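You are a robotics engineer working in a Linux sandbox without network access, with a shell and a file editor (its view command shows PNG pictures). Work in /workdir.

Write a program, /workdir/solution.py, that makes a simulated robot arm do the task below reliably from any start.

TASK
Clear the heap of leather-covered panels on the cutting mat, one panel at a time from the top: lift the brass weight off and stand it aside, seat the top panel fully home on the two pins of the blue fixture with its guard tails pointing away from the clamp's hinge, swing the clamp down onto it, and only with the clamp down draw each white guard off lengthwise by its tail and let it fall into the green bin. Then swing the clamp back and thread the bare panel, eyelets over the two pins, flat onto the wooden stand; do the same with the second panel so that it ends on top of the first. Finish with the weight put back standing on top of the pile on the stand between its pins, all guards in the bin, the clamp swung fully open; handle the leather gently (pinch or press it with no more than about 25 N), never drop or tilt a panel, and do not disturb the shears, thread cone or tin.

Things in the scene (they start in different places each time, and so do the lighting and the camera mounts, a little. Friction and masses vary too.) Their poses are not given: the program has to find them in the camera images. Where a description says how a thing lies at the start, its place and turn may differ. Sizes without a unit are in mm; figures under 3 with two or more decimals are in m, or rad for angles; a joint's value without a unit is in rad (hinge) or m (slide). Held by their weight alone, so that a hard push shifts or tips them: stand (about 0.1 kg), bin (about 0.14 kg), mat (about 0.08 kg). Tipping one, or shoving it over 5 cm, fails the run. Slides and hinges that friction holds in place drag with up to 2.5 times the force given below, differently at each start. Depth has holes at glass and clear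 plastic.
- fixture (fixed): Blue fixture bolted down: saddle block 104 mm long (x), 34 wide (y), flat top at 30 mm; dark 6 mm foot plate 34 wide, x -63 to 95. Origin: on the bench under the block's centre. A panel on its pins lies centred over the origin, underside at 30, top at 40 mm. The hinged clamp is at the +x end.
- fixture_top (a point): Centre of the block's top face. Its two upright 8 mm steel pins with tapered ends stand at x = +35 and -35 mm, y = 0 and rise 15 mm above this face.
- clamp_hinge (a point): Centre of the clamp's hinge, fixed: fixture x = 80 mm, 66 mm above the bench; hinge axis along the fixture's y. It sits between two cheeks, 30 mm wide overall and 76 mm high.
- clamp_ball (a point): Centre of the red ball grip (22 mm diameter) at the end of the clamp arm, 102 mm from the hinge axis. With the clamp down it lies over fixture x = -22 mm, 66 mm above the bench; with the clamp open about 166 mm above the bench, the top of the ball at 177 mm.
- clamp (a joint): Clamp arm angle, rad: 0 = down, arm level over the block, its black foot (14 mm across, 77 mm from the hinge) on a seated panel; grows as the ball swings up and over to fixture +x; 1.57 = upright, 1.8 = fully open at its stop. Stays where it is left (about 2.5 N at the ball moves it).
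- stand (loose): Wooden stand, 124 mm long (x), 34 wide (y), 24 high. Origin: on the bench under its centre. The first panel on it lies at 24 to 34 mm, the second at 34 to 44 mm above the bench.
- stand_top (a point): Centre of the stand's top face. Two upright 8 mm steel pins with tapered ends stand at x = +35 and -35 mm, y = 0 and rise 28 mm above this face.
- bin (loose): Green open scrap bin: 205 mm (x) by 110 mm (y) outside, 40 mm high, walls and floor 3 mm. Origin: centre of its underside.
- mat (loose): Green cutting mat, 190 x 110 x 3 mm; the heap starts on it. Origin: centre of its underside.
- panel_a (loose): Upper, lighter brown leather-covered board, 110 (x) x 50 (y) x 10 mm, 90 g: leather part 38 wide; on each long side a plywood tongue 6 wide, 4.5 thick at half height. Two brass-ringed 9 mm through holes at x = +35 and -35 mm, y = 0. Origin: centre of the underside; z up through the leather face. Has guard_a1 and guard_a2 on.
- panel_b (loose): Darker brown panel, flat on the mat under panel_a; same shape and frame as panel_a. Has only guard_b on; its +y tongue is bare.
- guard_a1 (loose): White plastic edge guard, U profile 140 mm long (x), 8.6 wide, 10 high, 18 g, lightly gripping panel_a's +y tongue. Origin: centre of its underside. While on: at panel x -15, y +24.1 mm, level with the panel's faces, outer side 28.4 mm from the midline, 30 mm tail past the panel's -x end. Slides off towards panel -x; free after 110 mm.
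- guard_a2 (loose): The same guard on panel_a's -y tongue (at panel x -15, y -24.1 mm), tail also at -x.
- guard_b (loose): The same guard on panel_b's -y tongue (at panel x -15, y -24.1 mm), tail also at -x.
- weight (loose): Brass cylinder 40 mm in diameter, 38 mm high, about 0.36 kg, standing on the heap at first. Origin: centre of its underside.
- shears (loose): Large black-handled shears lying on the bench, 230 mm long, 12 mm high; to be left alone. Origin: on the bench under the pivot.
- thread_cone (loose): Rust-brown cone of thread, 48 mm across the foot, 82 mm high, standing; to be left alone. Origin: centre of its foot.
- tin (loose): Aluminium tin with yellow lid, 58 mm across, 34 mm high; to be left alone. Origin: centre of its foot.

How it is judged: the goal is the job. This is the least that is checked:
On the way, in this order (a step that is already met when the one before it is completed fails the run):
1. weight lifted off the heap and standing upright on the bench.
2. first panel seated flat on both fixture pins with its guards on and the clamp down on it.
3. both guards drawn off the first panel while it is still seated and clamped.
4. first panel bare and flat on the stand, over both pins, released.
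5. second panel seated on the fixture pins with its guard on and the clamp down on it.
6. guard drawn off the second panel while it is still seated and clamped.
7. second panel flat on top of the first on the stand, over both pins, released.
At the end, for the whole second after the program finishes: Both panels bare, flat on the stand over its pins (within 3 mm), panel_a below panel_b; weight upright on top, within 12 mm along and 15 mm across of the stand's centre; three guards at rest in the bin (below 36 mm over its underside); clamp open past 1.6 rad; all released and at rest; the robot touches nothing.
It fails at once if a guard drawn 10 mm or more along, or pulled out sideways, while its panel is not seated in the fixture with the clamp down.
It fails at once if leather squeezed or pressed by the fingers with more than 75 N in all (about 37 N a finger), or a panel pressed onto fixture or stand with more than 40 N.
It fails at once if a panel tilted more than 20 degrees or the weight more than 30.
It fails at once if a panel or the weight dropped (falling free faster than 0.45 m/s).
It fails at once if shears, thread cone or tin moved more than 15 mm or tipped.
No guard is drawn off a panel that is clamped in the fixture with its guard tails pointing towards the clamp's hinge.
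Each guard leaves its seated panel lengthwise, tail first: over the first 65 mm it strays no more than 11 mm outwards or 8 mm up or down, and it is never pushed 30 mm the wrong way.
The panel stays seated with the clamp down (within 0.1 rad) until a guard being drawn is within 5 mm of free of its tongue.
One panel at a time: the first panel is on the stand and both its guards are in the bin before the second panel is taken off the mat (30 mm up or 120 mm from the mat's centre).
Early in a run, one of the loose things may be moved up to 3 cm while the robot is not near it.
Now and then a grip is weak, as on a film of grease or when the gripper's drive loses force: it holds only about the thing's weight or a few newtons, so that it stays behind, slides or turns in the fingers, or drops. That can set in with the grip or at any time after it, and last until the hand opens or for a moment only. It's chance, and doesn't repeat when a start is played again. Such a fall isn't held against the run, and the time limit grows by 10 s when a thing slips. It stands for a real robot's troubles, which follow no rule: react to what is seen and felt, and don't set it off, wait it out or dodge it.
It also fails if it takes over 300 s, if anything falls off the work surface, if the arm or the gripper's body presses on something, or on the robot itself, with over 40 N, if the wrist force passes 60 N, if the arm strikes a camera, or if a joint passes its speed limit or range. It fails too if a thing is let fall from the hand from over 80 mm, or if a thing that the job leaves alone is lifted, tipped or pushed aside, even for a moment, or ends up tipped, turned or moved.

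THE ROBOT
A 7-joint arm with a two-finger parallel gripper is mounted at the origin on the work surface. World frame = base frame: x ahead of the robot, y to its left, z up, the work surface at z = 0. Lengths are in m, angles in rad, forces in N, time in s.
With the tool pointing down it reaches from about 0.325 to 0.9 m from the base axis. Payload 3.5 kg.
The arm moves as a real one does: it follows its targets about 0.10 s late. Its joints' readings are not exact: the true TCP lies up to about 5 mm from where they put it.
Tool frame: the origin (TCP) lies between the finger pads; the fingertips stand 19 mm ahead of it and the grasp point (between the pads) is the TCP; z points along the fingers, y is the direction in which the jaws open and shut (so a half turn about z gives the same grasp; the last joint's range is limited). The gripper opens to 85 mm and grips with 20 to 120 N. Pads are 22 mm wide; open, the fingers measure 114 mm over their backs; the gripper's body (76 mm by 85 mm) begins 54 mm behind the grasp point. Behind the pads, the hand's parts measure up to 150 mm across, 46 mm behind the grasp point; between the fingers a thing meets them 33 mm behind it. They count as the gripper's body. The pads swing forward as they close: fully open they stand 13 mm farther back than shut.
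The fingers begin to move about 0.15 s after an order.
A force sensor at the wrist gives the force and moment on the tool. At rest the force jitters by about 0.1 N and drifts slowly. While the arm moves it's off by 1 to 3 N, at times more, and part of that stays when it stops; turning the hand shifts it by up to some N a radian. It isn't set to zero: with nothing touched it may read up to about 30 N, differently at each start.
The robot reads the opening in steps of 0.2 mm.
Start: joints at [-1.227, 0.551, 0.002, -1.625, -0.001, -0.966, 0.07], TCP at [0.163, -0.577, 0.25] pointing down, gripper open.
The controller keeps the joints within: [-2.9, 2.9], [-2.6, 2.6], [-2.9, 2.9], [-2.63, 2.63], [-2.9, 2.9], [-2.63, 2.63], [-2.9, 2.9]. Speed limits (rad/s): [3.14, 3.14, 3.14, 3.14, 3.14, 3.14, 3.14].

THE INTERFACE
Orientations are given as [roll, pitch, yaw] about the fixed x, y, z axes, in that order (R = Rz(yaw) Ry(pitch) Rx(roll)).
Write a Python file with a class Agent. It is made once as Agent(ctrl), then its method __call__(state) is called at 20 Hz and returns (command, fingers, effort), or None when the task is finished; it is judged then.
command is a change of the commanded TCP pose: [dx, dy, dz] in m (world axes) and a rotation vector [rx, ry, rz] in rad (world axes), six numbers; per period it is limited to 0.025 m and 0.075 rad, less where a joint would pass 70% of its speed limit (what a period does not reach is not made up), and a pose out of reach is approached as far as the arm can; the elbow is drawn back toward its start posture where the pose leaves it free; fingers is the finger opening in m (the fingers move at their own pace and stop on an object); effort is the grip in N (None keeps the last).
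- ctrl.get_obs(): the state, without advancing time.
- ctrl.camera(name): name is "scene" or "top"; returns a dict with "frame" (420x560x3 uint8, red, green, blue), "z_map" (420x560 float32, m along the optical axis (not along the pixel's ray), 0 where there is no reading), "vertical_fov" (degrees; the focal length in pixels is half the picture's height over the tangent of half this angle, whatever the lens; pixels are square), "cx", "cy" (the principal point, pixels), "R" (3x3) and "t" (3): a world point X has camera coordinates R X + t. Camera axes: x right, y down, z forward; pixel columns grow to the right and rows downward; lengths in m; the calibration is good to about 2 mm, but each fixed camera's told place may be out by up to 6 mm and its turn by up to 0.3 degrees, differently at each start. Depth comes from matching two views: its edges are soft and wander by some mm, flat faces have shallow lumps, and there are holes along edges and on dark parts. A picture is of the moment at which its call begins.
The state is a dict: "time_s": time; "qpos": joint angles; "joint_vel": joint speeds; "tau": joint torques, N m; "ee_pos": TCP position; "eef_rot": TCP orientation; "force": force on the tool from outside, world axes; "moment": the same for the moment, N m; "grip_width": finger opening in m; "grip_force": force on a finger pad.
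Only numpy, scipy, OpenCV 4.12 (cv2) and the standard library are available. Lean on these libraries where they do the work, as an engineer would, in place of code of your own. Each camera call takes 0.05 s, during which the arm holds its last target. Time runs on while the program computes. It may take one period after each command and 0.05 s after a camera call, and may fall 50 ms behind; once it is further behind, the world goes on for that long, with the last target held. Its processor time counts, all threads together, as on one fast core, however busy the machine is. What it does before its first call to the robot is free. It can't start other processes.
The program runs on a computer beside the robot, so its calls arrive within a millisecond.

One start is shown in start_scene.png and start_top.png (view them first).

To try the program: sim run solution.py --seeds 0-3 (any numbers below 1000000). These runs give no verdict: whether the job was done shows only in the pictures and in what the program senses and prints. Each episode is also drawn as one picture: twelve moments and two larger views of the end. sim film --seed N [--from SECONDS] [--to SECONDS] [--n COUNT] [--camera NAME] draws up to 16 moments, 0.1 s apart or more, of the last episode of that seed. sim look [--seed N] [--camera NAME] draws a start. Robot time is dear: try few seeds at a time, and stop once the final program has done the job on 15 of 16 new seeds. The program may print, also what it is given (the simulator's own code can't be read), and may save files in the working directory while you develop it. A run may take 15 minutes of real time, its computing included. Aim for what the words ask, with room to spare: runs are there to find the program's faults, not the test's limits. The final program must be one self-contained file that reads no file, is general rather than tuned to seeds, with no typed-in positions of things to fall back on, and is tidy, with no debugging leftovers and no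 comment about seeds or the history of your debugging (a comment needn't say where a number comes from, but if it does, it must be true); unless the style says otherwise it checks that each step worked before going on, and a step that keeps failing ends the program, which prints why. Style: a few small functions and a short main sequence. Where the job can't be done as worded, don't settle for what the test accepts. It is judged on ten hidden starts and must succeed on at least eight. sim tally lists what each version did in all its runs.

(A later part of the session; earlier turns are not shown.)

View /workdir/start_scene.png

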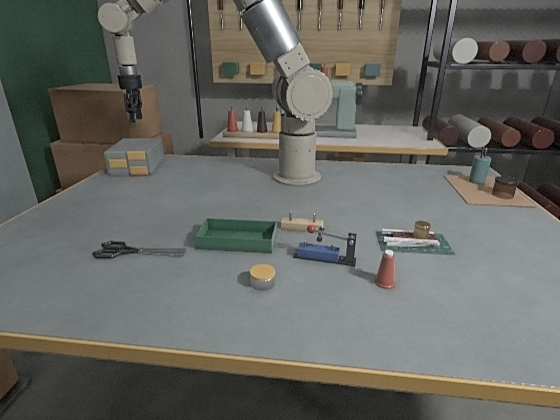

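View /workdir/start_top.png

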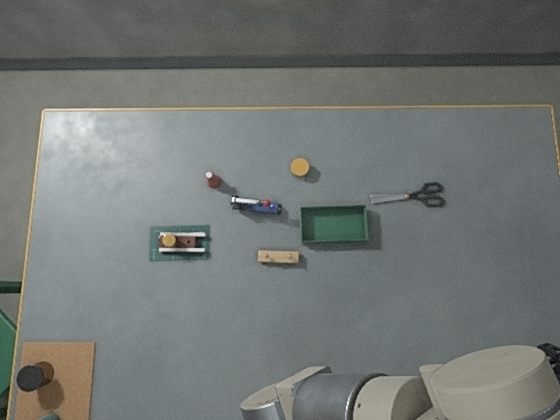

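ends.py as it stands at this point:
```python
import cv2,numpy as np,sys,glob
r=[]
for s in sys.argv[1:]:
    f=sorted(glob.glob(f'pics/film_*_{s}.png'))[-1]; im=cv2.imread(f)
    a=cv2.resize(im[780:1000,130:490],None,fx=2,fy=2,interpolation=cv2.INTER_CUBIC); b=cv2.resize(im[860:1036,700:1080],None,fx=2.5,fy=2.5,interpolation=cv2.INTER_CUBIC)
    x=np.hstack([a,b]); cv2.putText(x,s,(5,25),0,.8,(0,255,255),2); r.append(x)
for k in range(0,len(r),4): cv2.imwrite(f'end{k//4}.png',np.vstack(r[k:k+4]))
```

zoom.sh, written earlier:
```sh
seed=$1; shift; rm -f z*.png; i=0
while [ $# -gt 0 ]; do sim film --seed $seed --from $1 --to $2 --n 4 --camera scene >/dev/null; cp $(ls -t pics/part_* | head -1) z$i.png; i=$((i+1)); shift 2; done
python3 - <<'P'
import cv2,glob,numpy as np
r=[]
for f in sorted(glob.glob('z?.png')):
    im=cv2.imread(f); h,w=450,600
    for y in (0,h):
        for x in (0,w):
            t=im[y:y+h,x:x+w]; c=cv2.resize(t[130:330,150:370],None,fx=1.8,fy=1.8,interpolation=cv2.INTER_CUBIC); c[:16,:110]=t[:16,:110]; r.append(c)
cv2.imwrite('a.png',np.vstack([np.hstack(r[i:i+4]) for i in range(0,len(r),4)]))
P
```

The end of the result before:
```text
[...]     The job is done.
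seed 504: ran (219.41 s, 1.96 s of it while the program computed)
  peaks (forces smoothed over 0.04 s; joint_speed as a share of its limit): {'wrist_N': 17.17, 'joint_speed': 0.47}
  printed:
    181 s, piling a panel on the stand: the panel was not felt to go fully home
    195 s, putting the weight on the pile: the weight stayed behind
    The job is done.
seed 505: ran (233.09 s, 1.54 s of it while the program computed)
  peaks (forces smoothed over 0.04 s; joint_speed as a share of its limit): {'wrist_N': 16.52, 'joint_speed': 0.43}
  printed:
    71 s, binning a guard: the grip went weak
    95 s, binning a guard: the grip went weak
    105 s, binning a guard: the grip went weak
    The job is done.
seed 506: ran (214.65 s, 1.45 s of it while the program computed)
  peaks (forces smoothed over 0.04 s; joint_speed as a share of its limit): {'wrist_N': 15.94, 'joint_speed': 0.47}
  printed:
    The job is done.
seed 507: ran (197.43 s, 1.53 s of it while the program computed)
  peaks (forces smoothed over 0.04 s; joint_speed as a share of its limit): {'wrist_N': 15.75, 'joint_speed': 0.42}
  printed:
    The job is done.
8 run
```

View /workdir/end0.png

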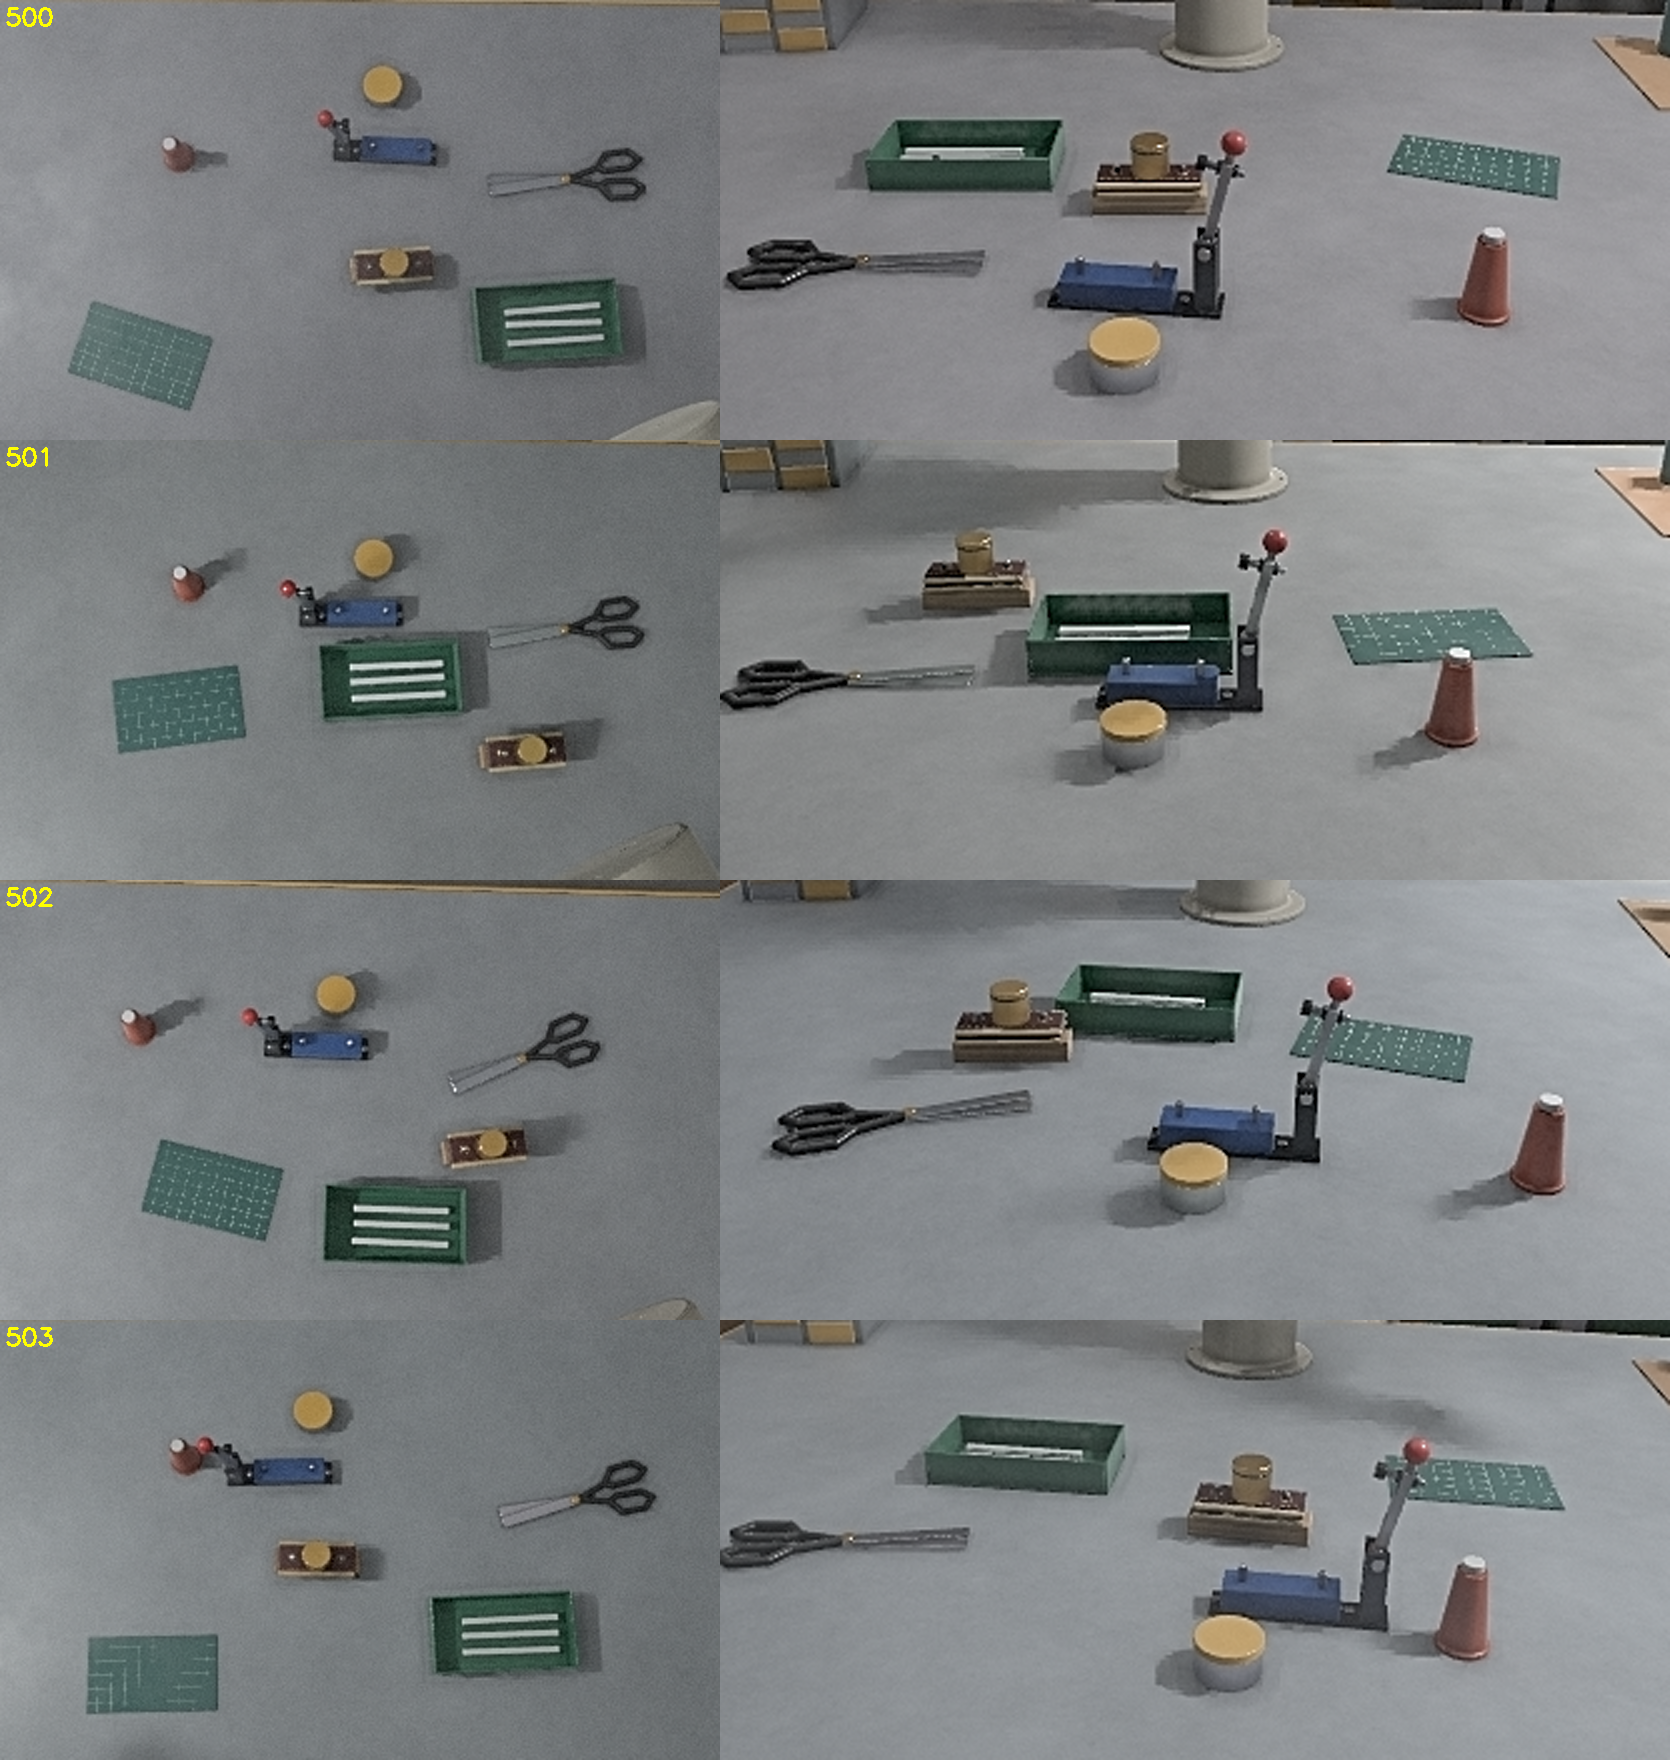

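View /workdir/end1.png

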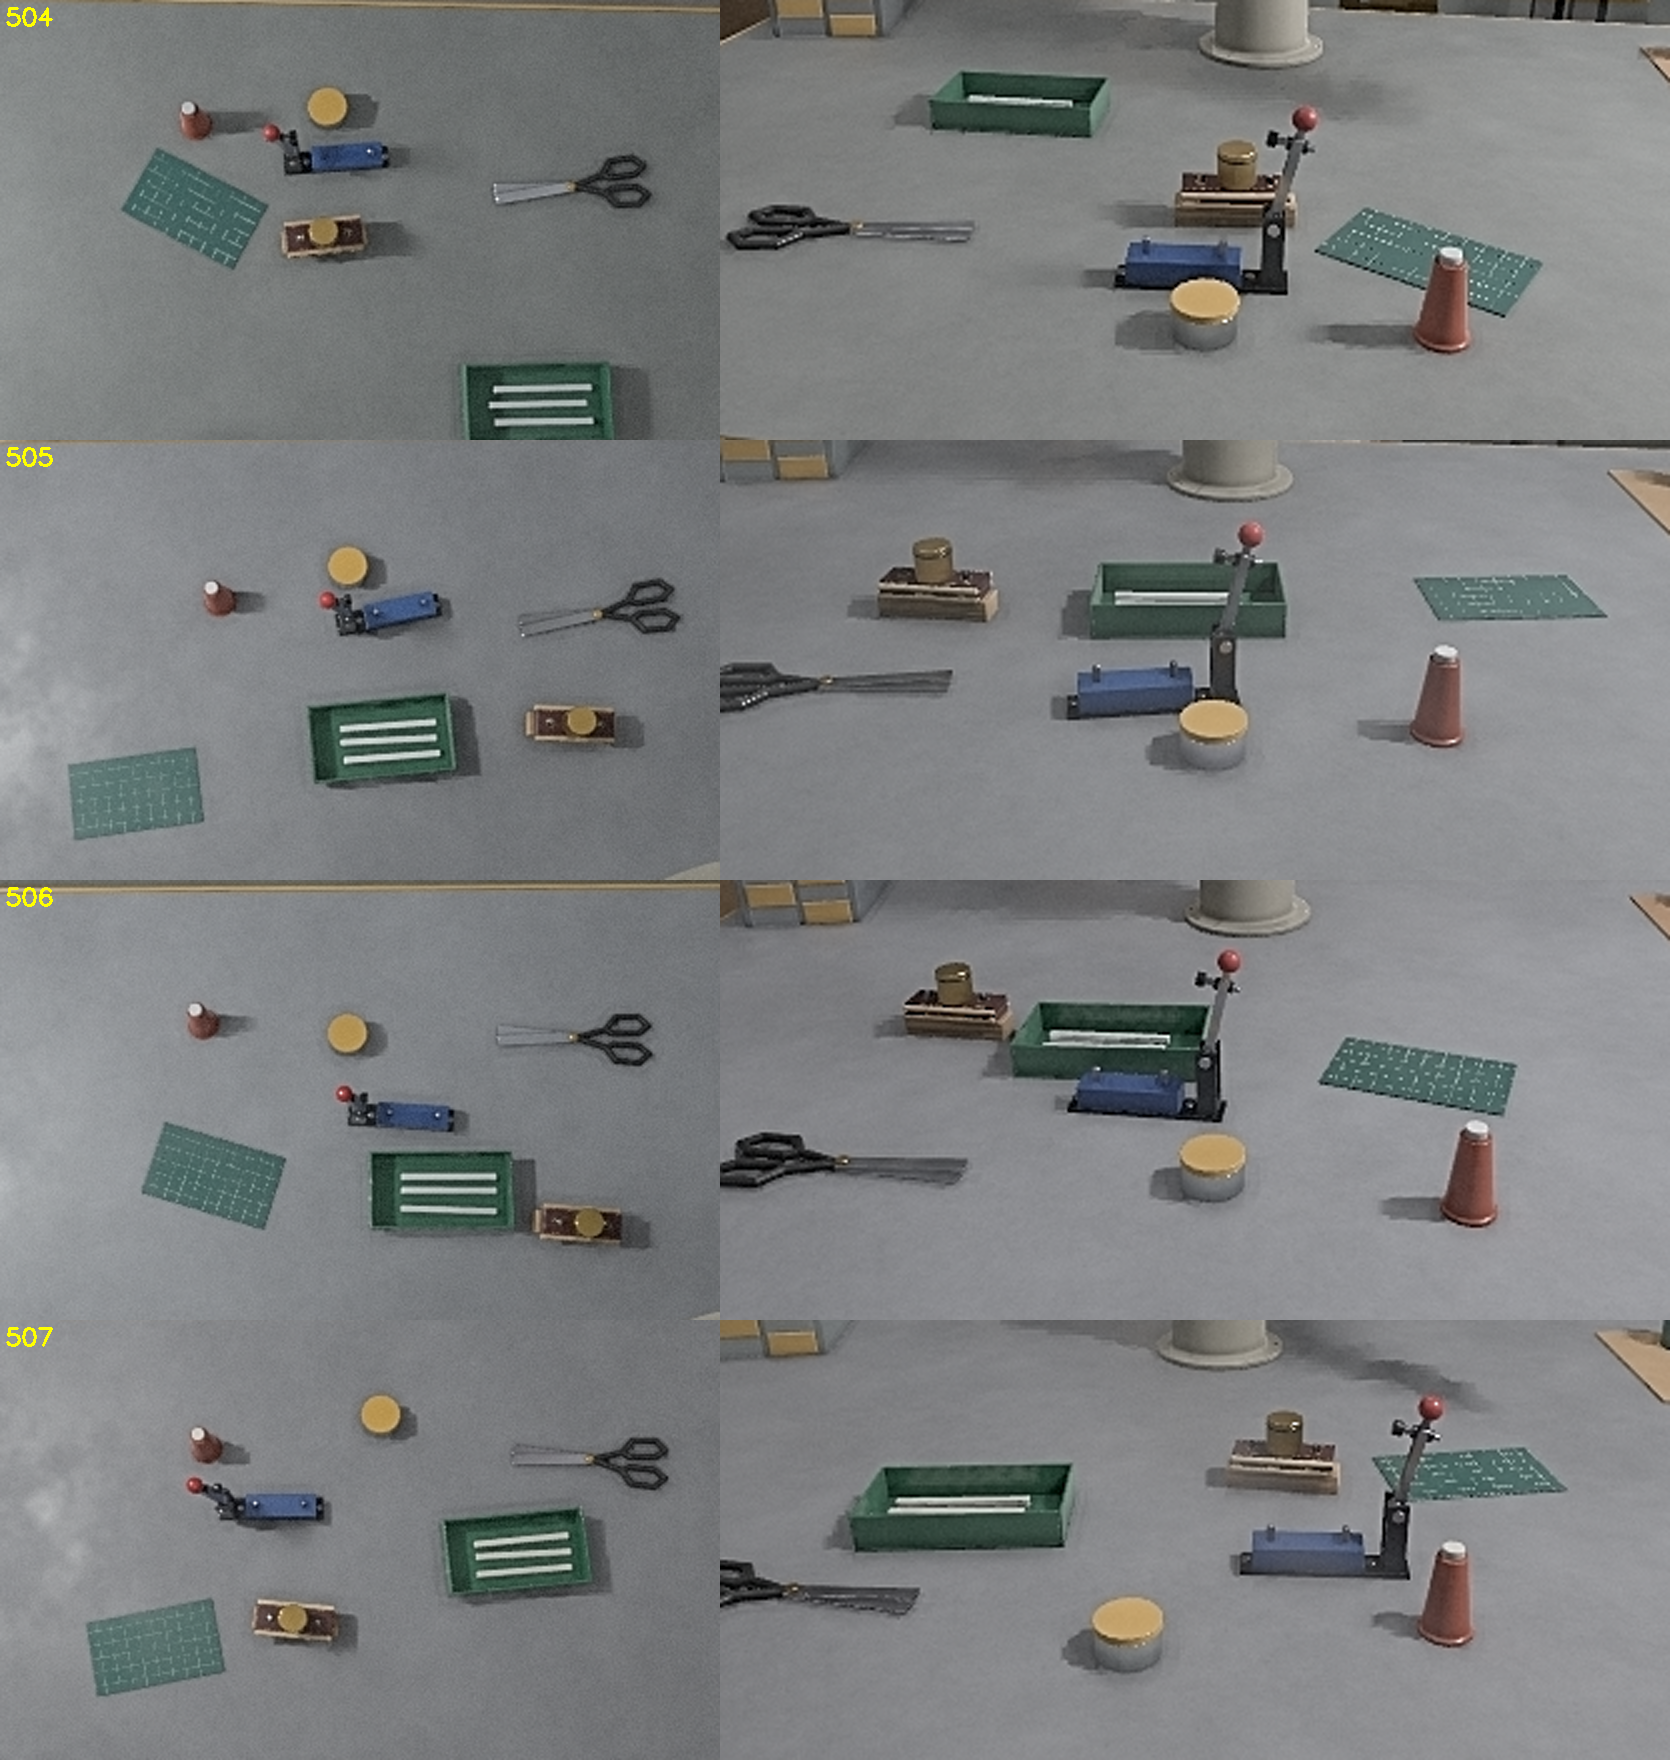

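```bash
cd /workdir && sim tally | tail -2; sim run solution.py --seeds 508-515 2>&1 | grep -v drawn | tee final4.txt; python3 ends.py 508 509 510 511 512 513 514 515; sed -i 's/t\[130:330,150:370\],None,fx=1.8,fy=1.8/t[190:310,250:380],None,fx=3,fy=3/' zoom.sh; bash zoom.sh 504 175 178 179 182 186 192; sim tally | tail -1
```

View /workdir/end0.png

View /workdir/end1.png

View /workdir/a.png

```text
version 24, dev.py: 1 runs, on seeds 413; peak wrist force 12 N, highest fall 61 mm, largest shift of a thing to be left alone 0 mm
version 25, solution.py as it stands: 8 runs, on seeds 500-507; peak wrist force 18 N, highest fall 2 mm, largest shift of a thing to be left alone 0 mm
seed 508: ran (209.77 s, 1.52 s of it while the program computed)
  peaks (forces smoothed over 0.04 s; joint_speed as a share of its limit): {'wrist_N': 16.58, 'joint_speed': 0.44}
  printed:
    The job is done.
seed 509: ran (219.44 s, 1.69 s of it while the program computed)
  peaks (forces smoothed over 0.04 s; joint_speed as a share of its limit): {'wrist_N': 15.5, 'joint_speed': 0.39}
  printed:
    68 s, binning a guard: the grip went weak
    197 s, putting the weight on the pile: the grip went weak
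    The job is done.
seed 510: ran (220.86 s, 1.61 s of it while the program computed)
  peaks (forces smoothed over 0.04 s; joint_speed as a share of its limit): {'wrist_N': 17.97, 'joint_speed': 0.44}
  printed:
    85 s, binning a guard: the grip went weak
    93 s, binning a guard: the grip went weak
    The job is done.
seed 511: ran (209.64 s, 1.59 s of it while the program computed)
  peaks (forces smoothed over 0.04 s; joint_speed as a share of its limit): {'wrist_N': 18.32, 'joint_speed': 0.48}
  printed:
    The job is done.
seed 512: ran (197.37 s, 1.52 s of it while the program computed)
  peaks (forces smoothed over 0.04 s; joint_speed as a share of its limit): {'wrist_N': 14.99, 'joint_speed': 0.45}
  printed:
    The job is done.
seed 513: ran (205.49 s, 1.54 s of it while the program computed)
  peaks (forces smoothed over 0.04 s; joint_speed as a share of its limit): {'wrist_N': 16.66, 'joint_speed': 0.41}
  printed:
    The job is done.
seed 514: ran (219.1 s, 1.65 s of it while the program computed)
  peaks (forces smoothed over 0.04 s; joint_speed as a share of its limit): {'wrist_N': 14.88, 'joint_speed': 0.46}
  printed:
    69 s, binning a guard: the grip went weak
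    162 s, binning a guard: the grip went weak
    The job is done.
seed 515: ran (203.0 s, 1.5 s of it while the program computed)
  peaks (forces smoothed over 0.04 s; joint_speed as a share of its limit): {'wrist_N': 16.21, 'joint_speed': 0.47}
  printed:
    The job is done.
8 run
version 25, solution.py as it stands: 16 runs, on seeds 500-515; peak wrist force 18 N, highest fall 2 mm, largest shift of a thing to be left alone 0 mm
```

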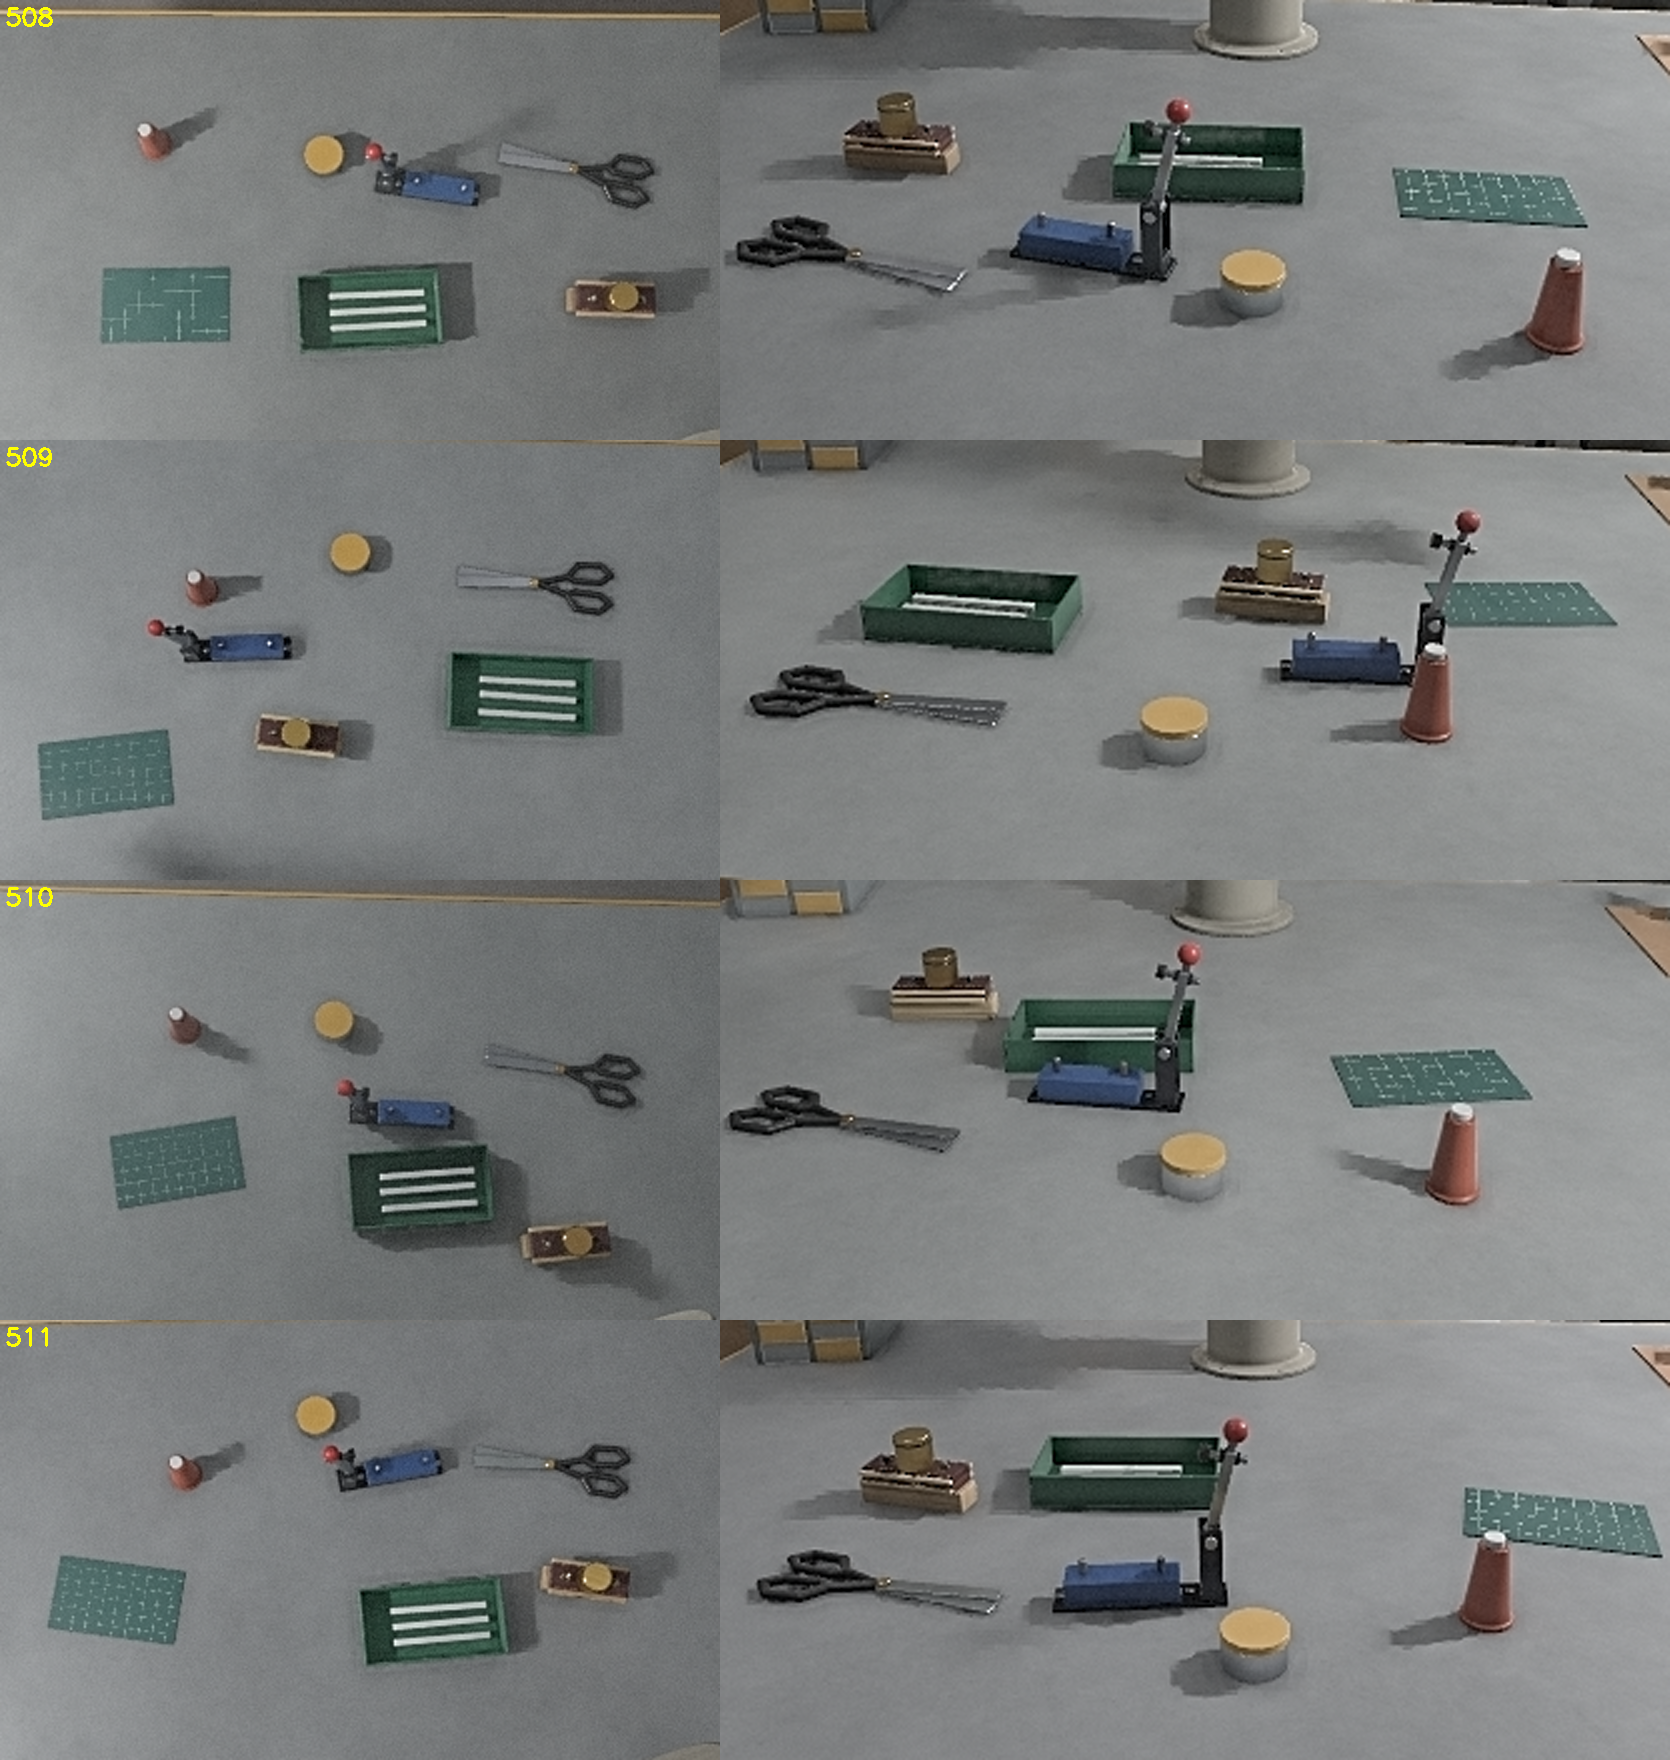

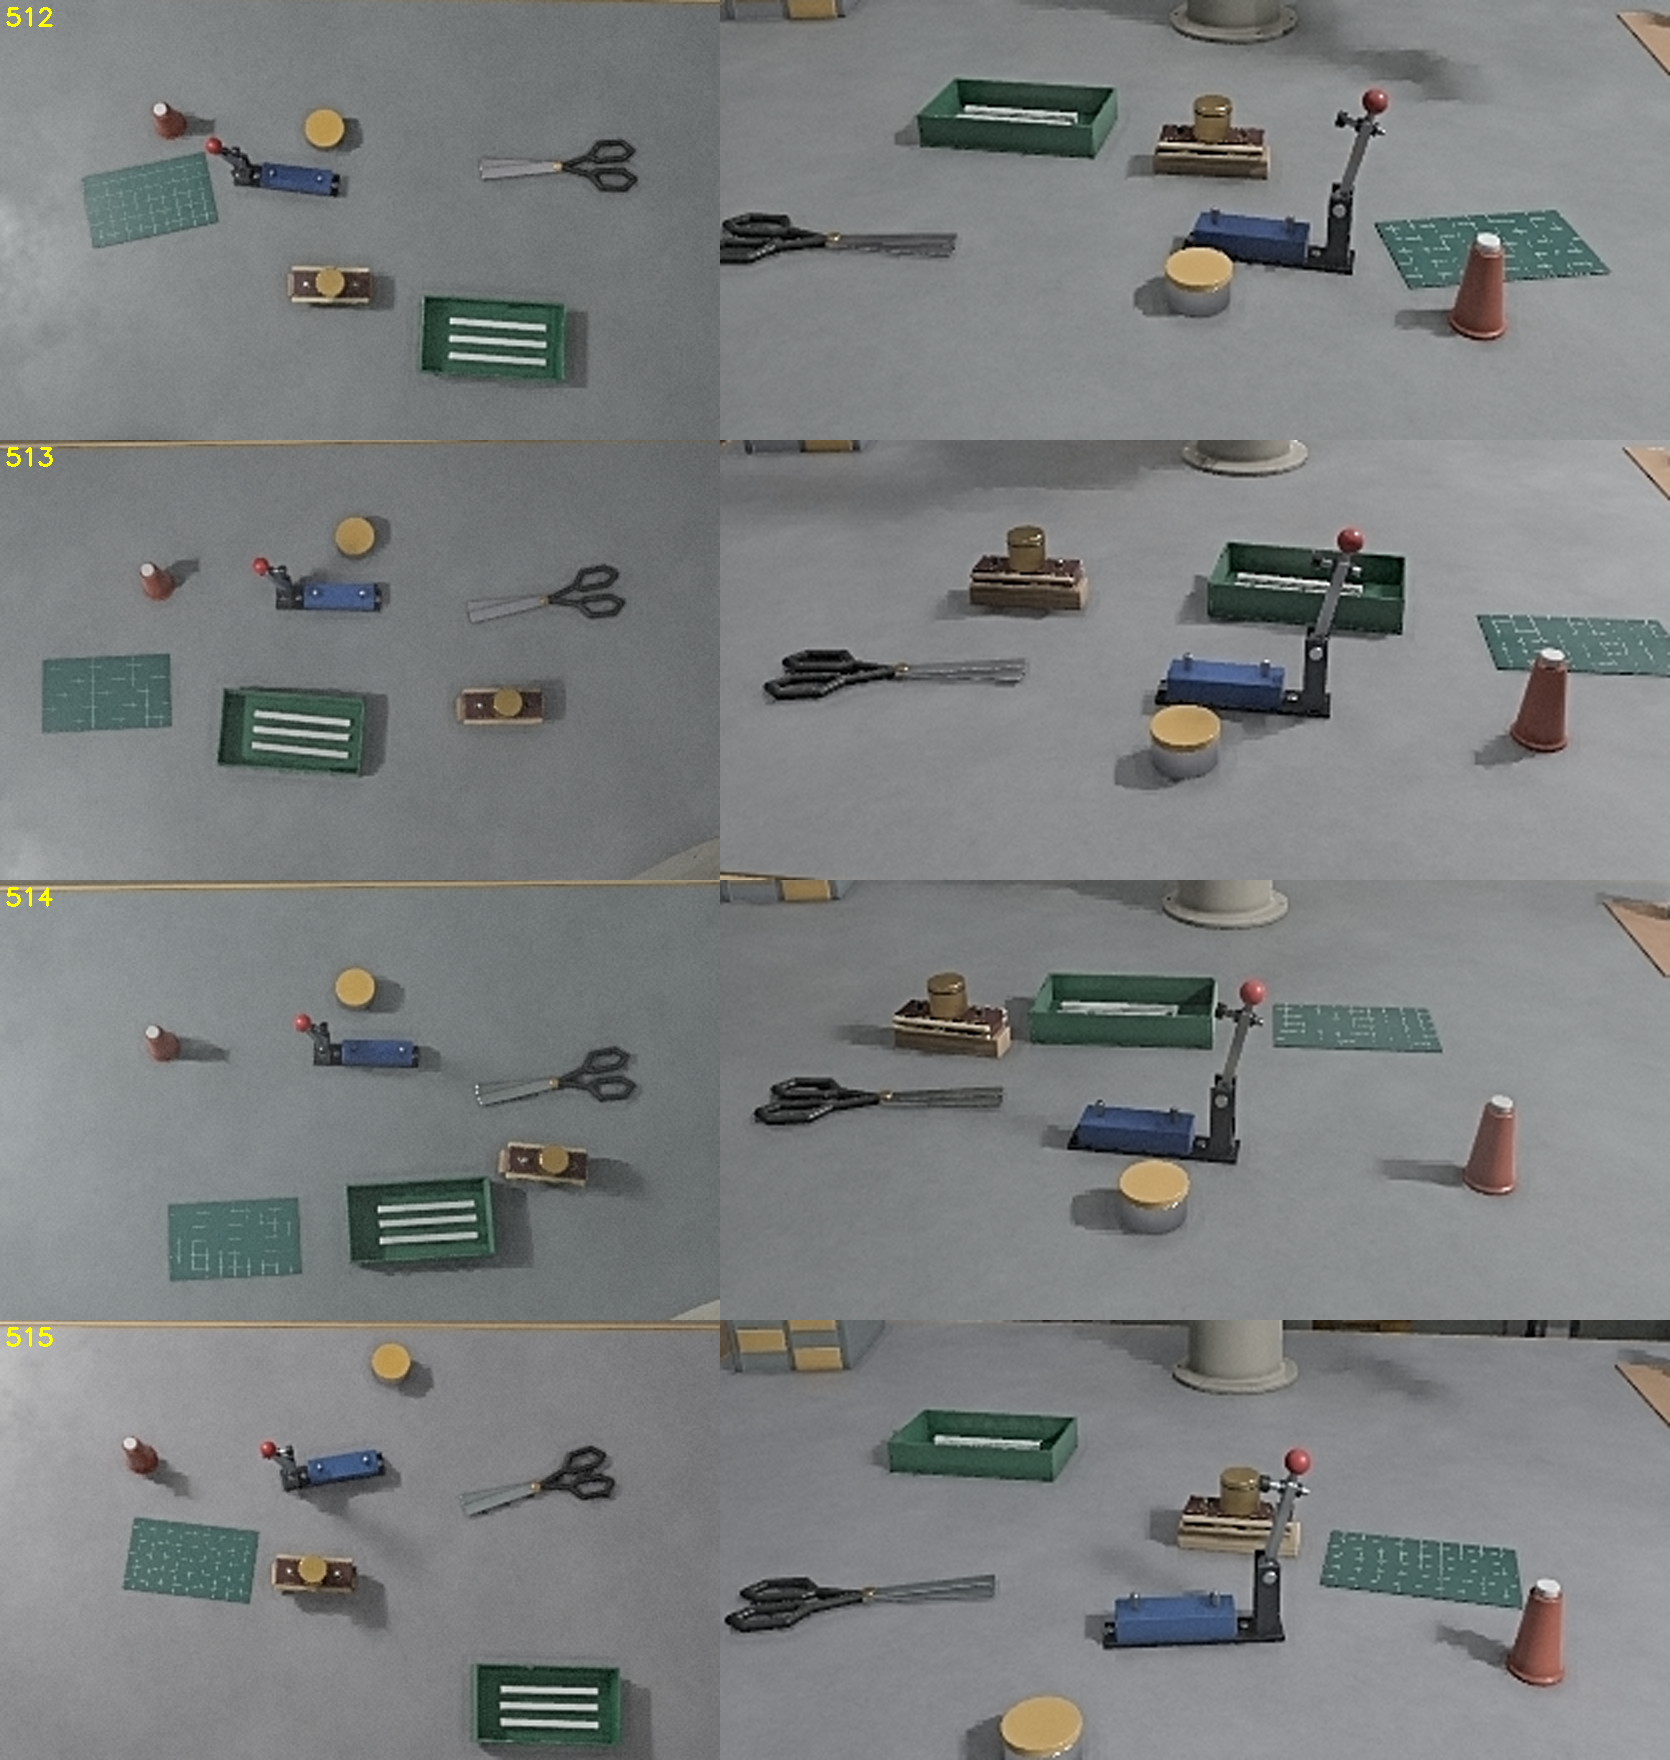

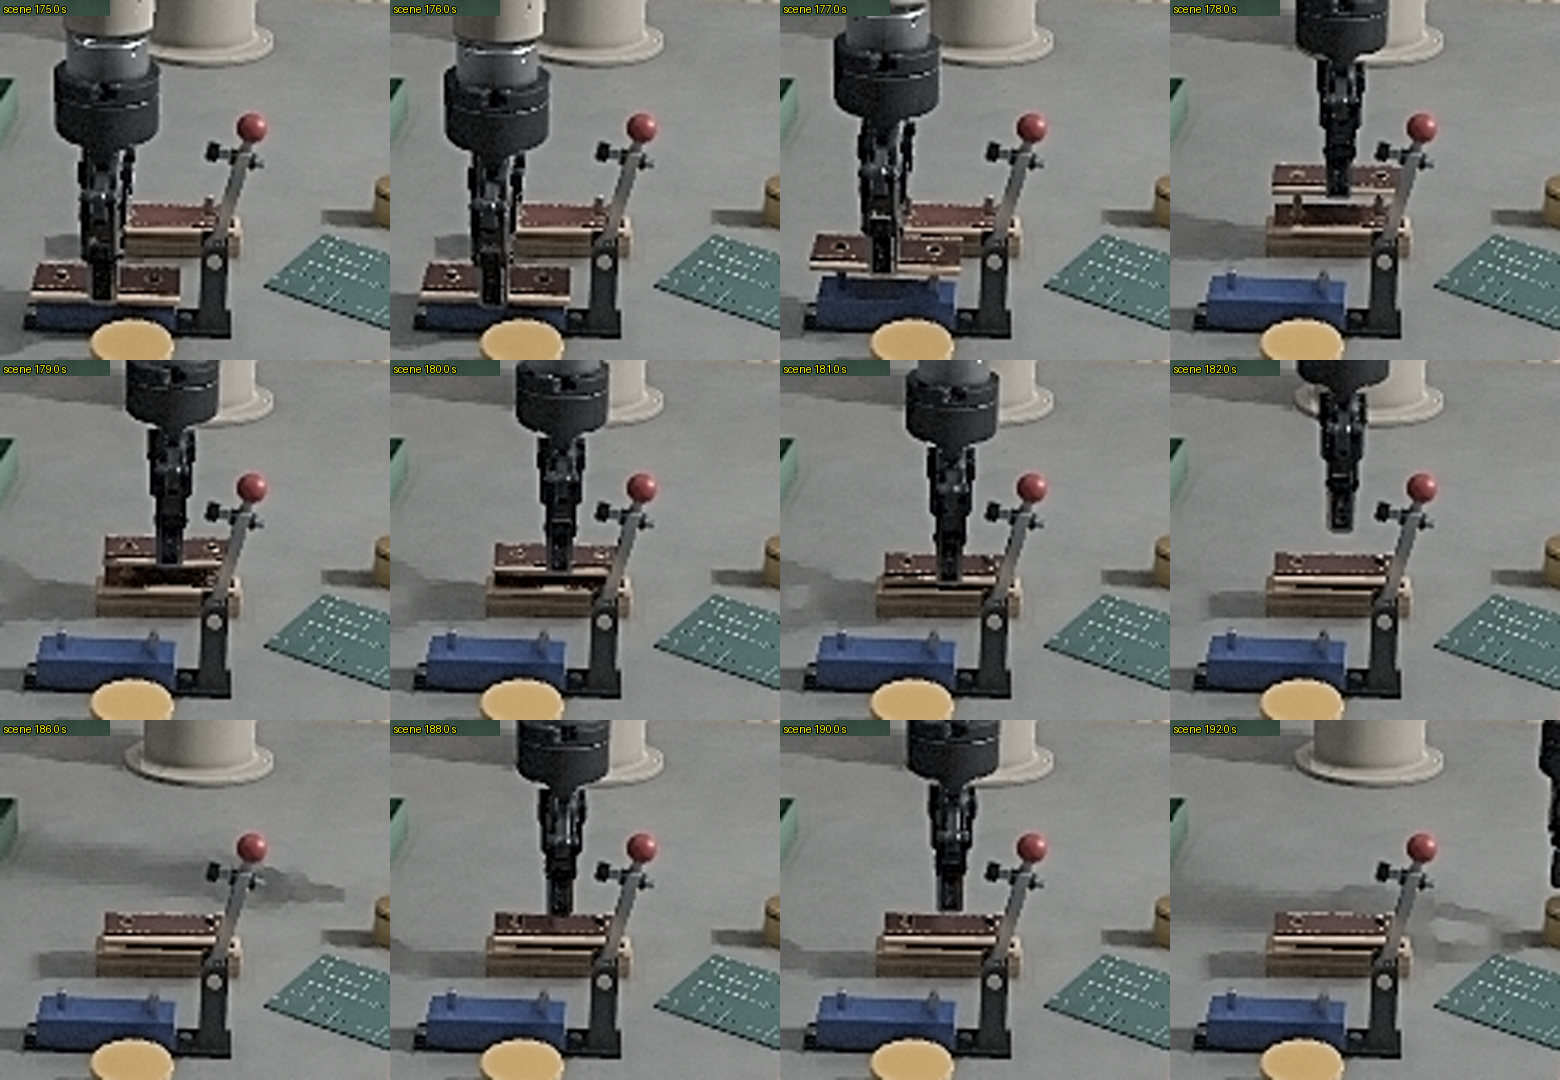

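```bash
cd /workdir && python3 -m pyflakes solution.py; grep -nE 'seed|open\(|pickle|print\(|^import|^from' solution.py; wc -l solution.py; sim tally | tail -7
```

```text
7:import cv2
8:import numpy as np
9:from scipy import ndimage
10:from scipy.spatial.transform import Rotation
725:        print("The job is done.")
738:                print(f"{self.arm.state['time_s']:.0f} s, {name}: {reason}")
1300:            print(f"Giving up: {error}")
1301 solution.py
version 19, dev.py: 6 runs, on seeds 300-305; peak wrist force 18 N, highest fall 2 mm, largest shift of a thing to be left alone 0 mm
version 20, dev.py: 1 runs, on seeds 305; peak wrist force 16 N, highest fall 23 mm, largest shift of a thing to be left alone 0 mm
version 21, solution.py: 16 runs, on seeds 400-415; peak wrist force 18 N, highest fall 2 mm, largest shift of a thing to be left alone 0 mm
version 22, dev.py: 1 runs, on seeds 413; peak wrist force 14 N, highest fall 140 mm, largest shift of a thing to be left alone 0 mm
version 23, dev.py: 1 runs, on seeds 413; peak wrist force 15 N, highest fall 3 mm, largest shift of a thing to be left alone 0 mm
version 24, dev.py: 1 runs, on seeds 413; peak wrist force 12 N, highest fall 61 mm, largest shift of a thing to be left alone 0 mm
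version 25, solution.py as it stands: 16 runs, on seeds 500-515; peak wrist force 18 N, highest fall 2 mm, largest shift of a thing to be left alone 0 mm
```

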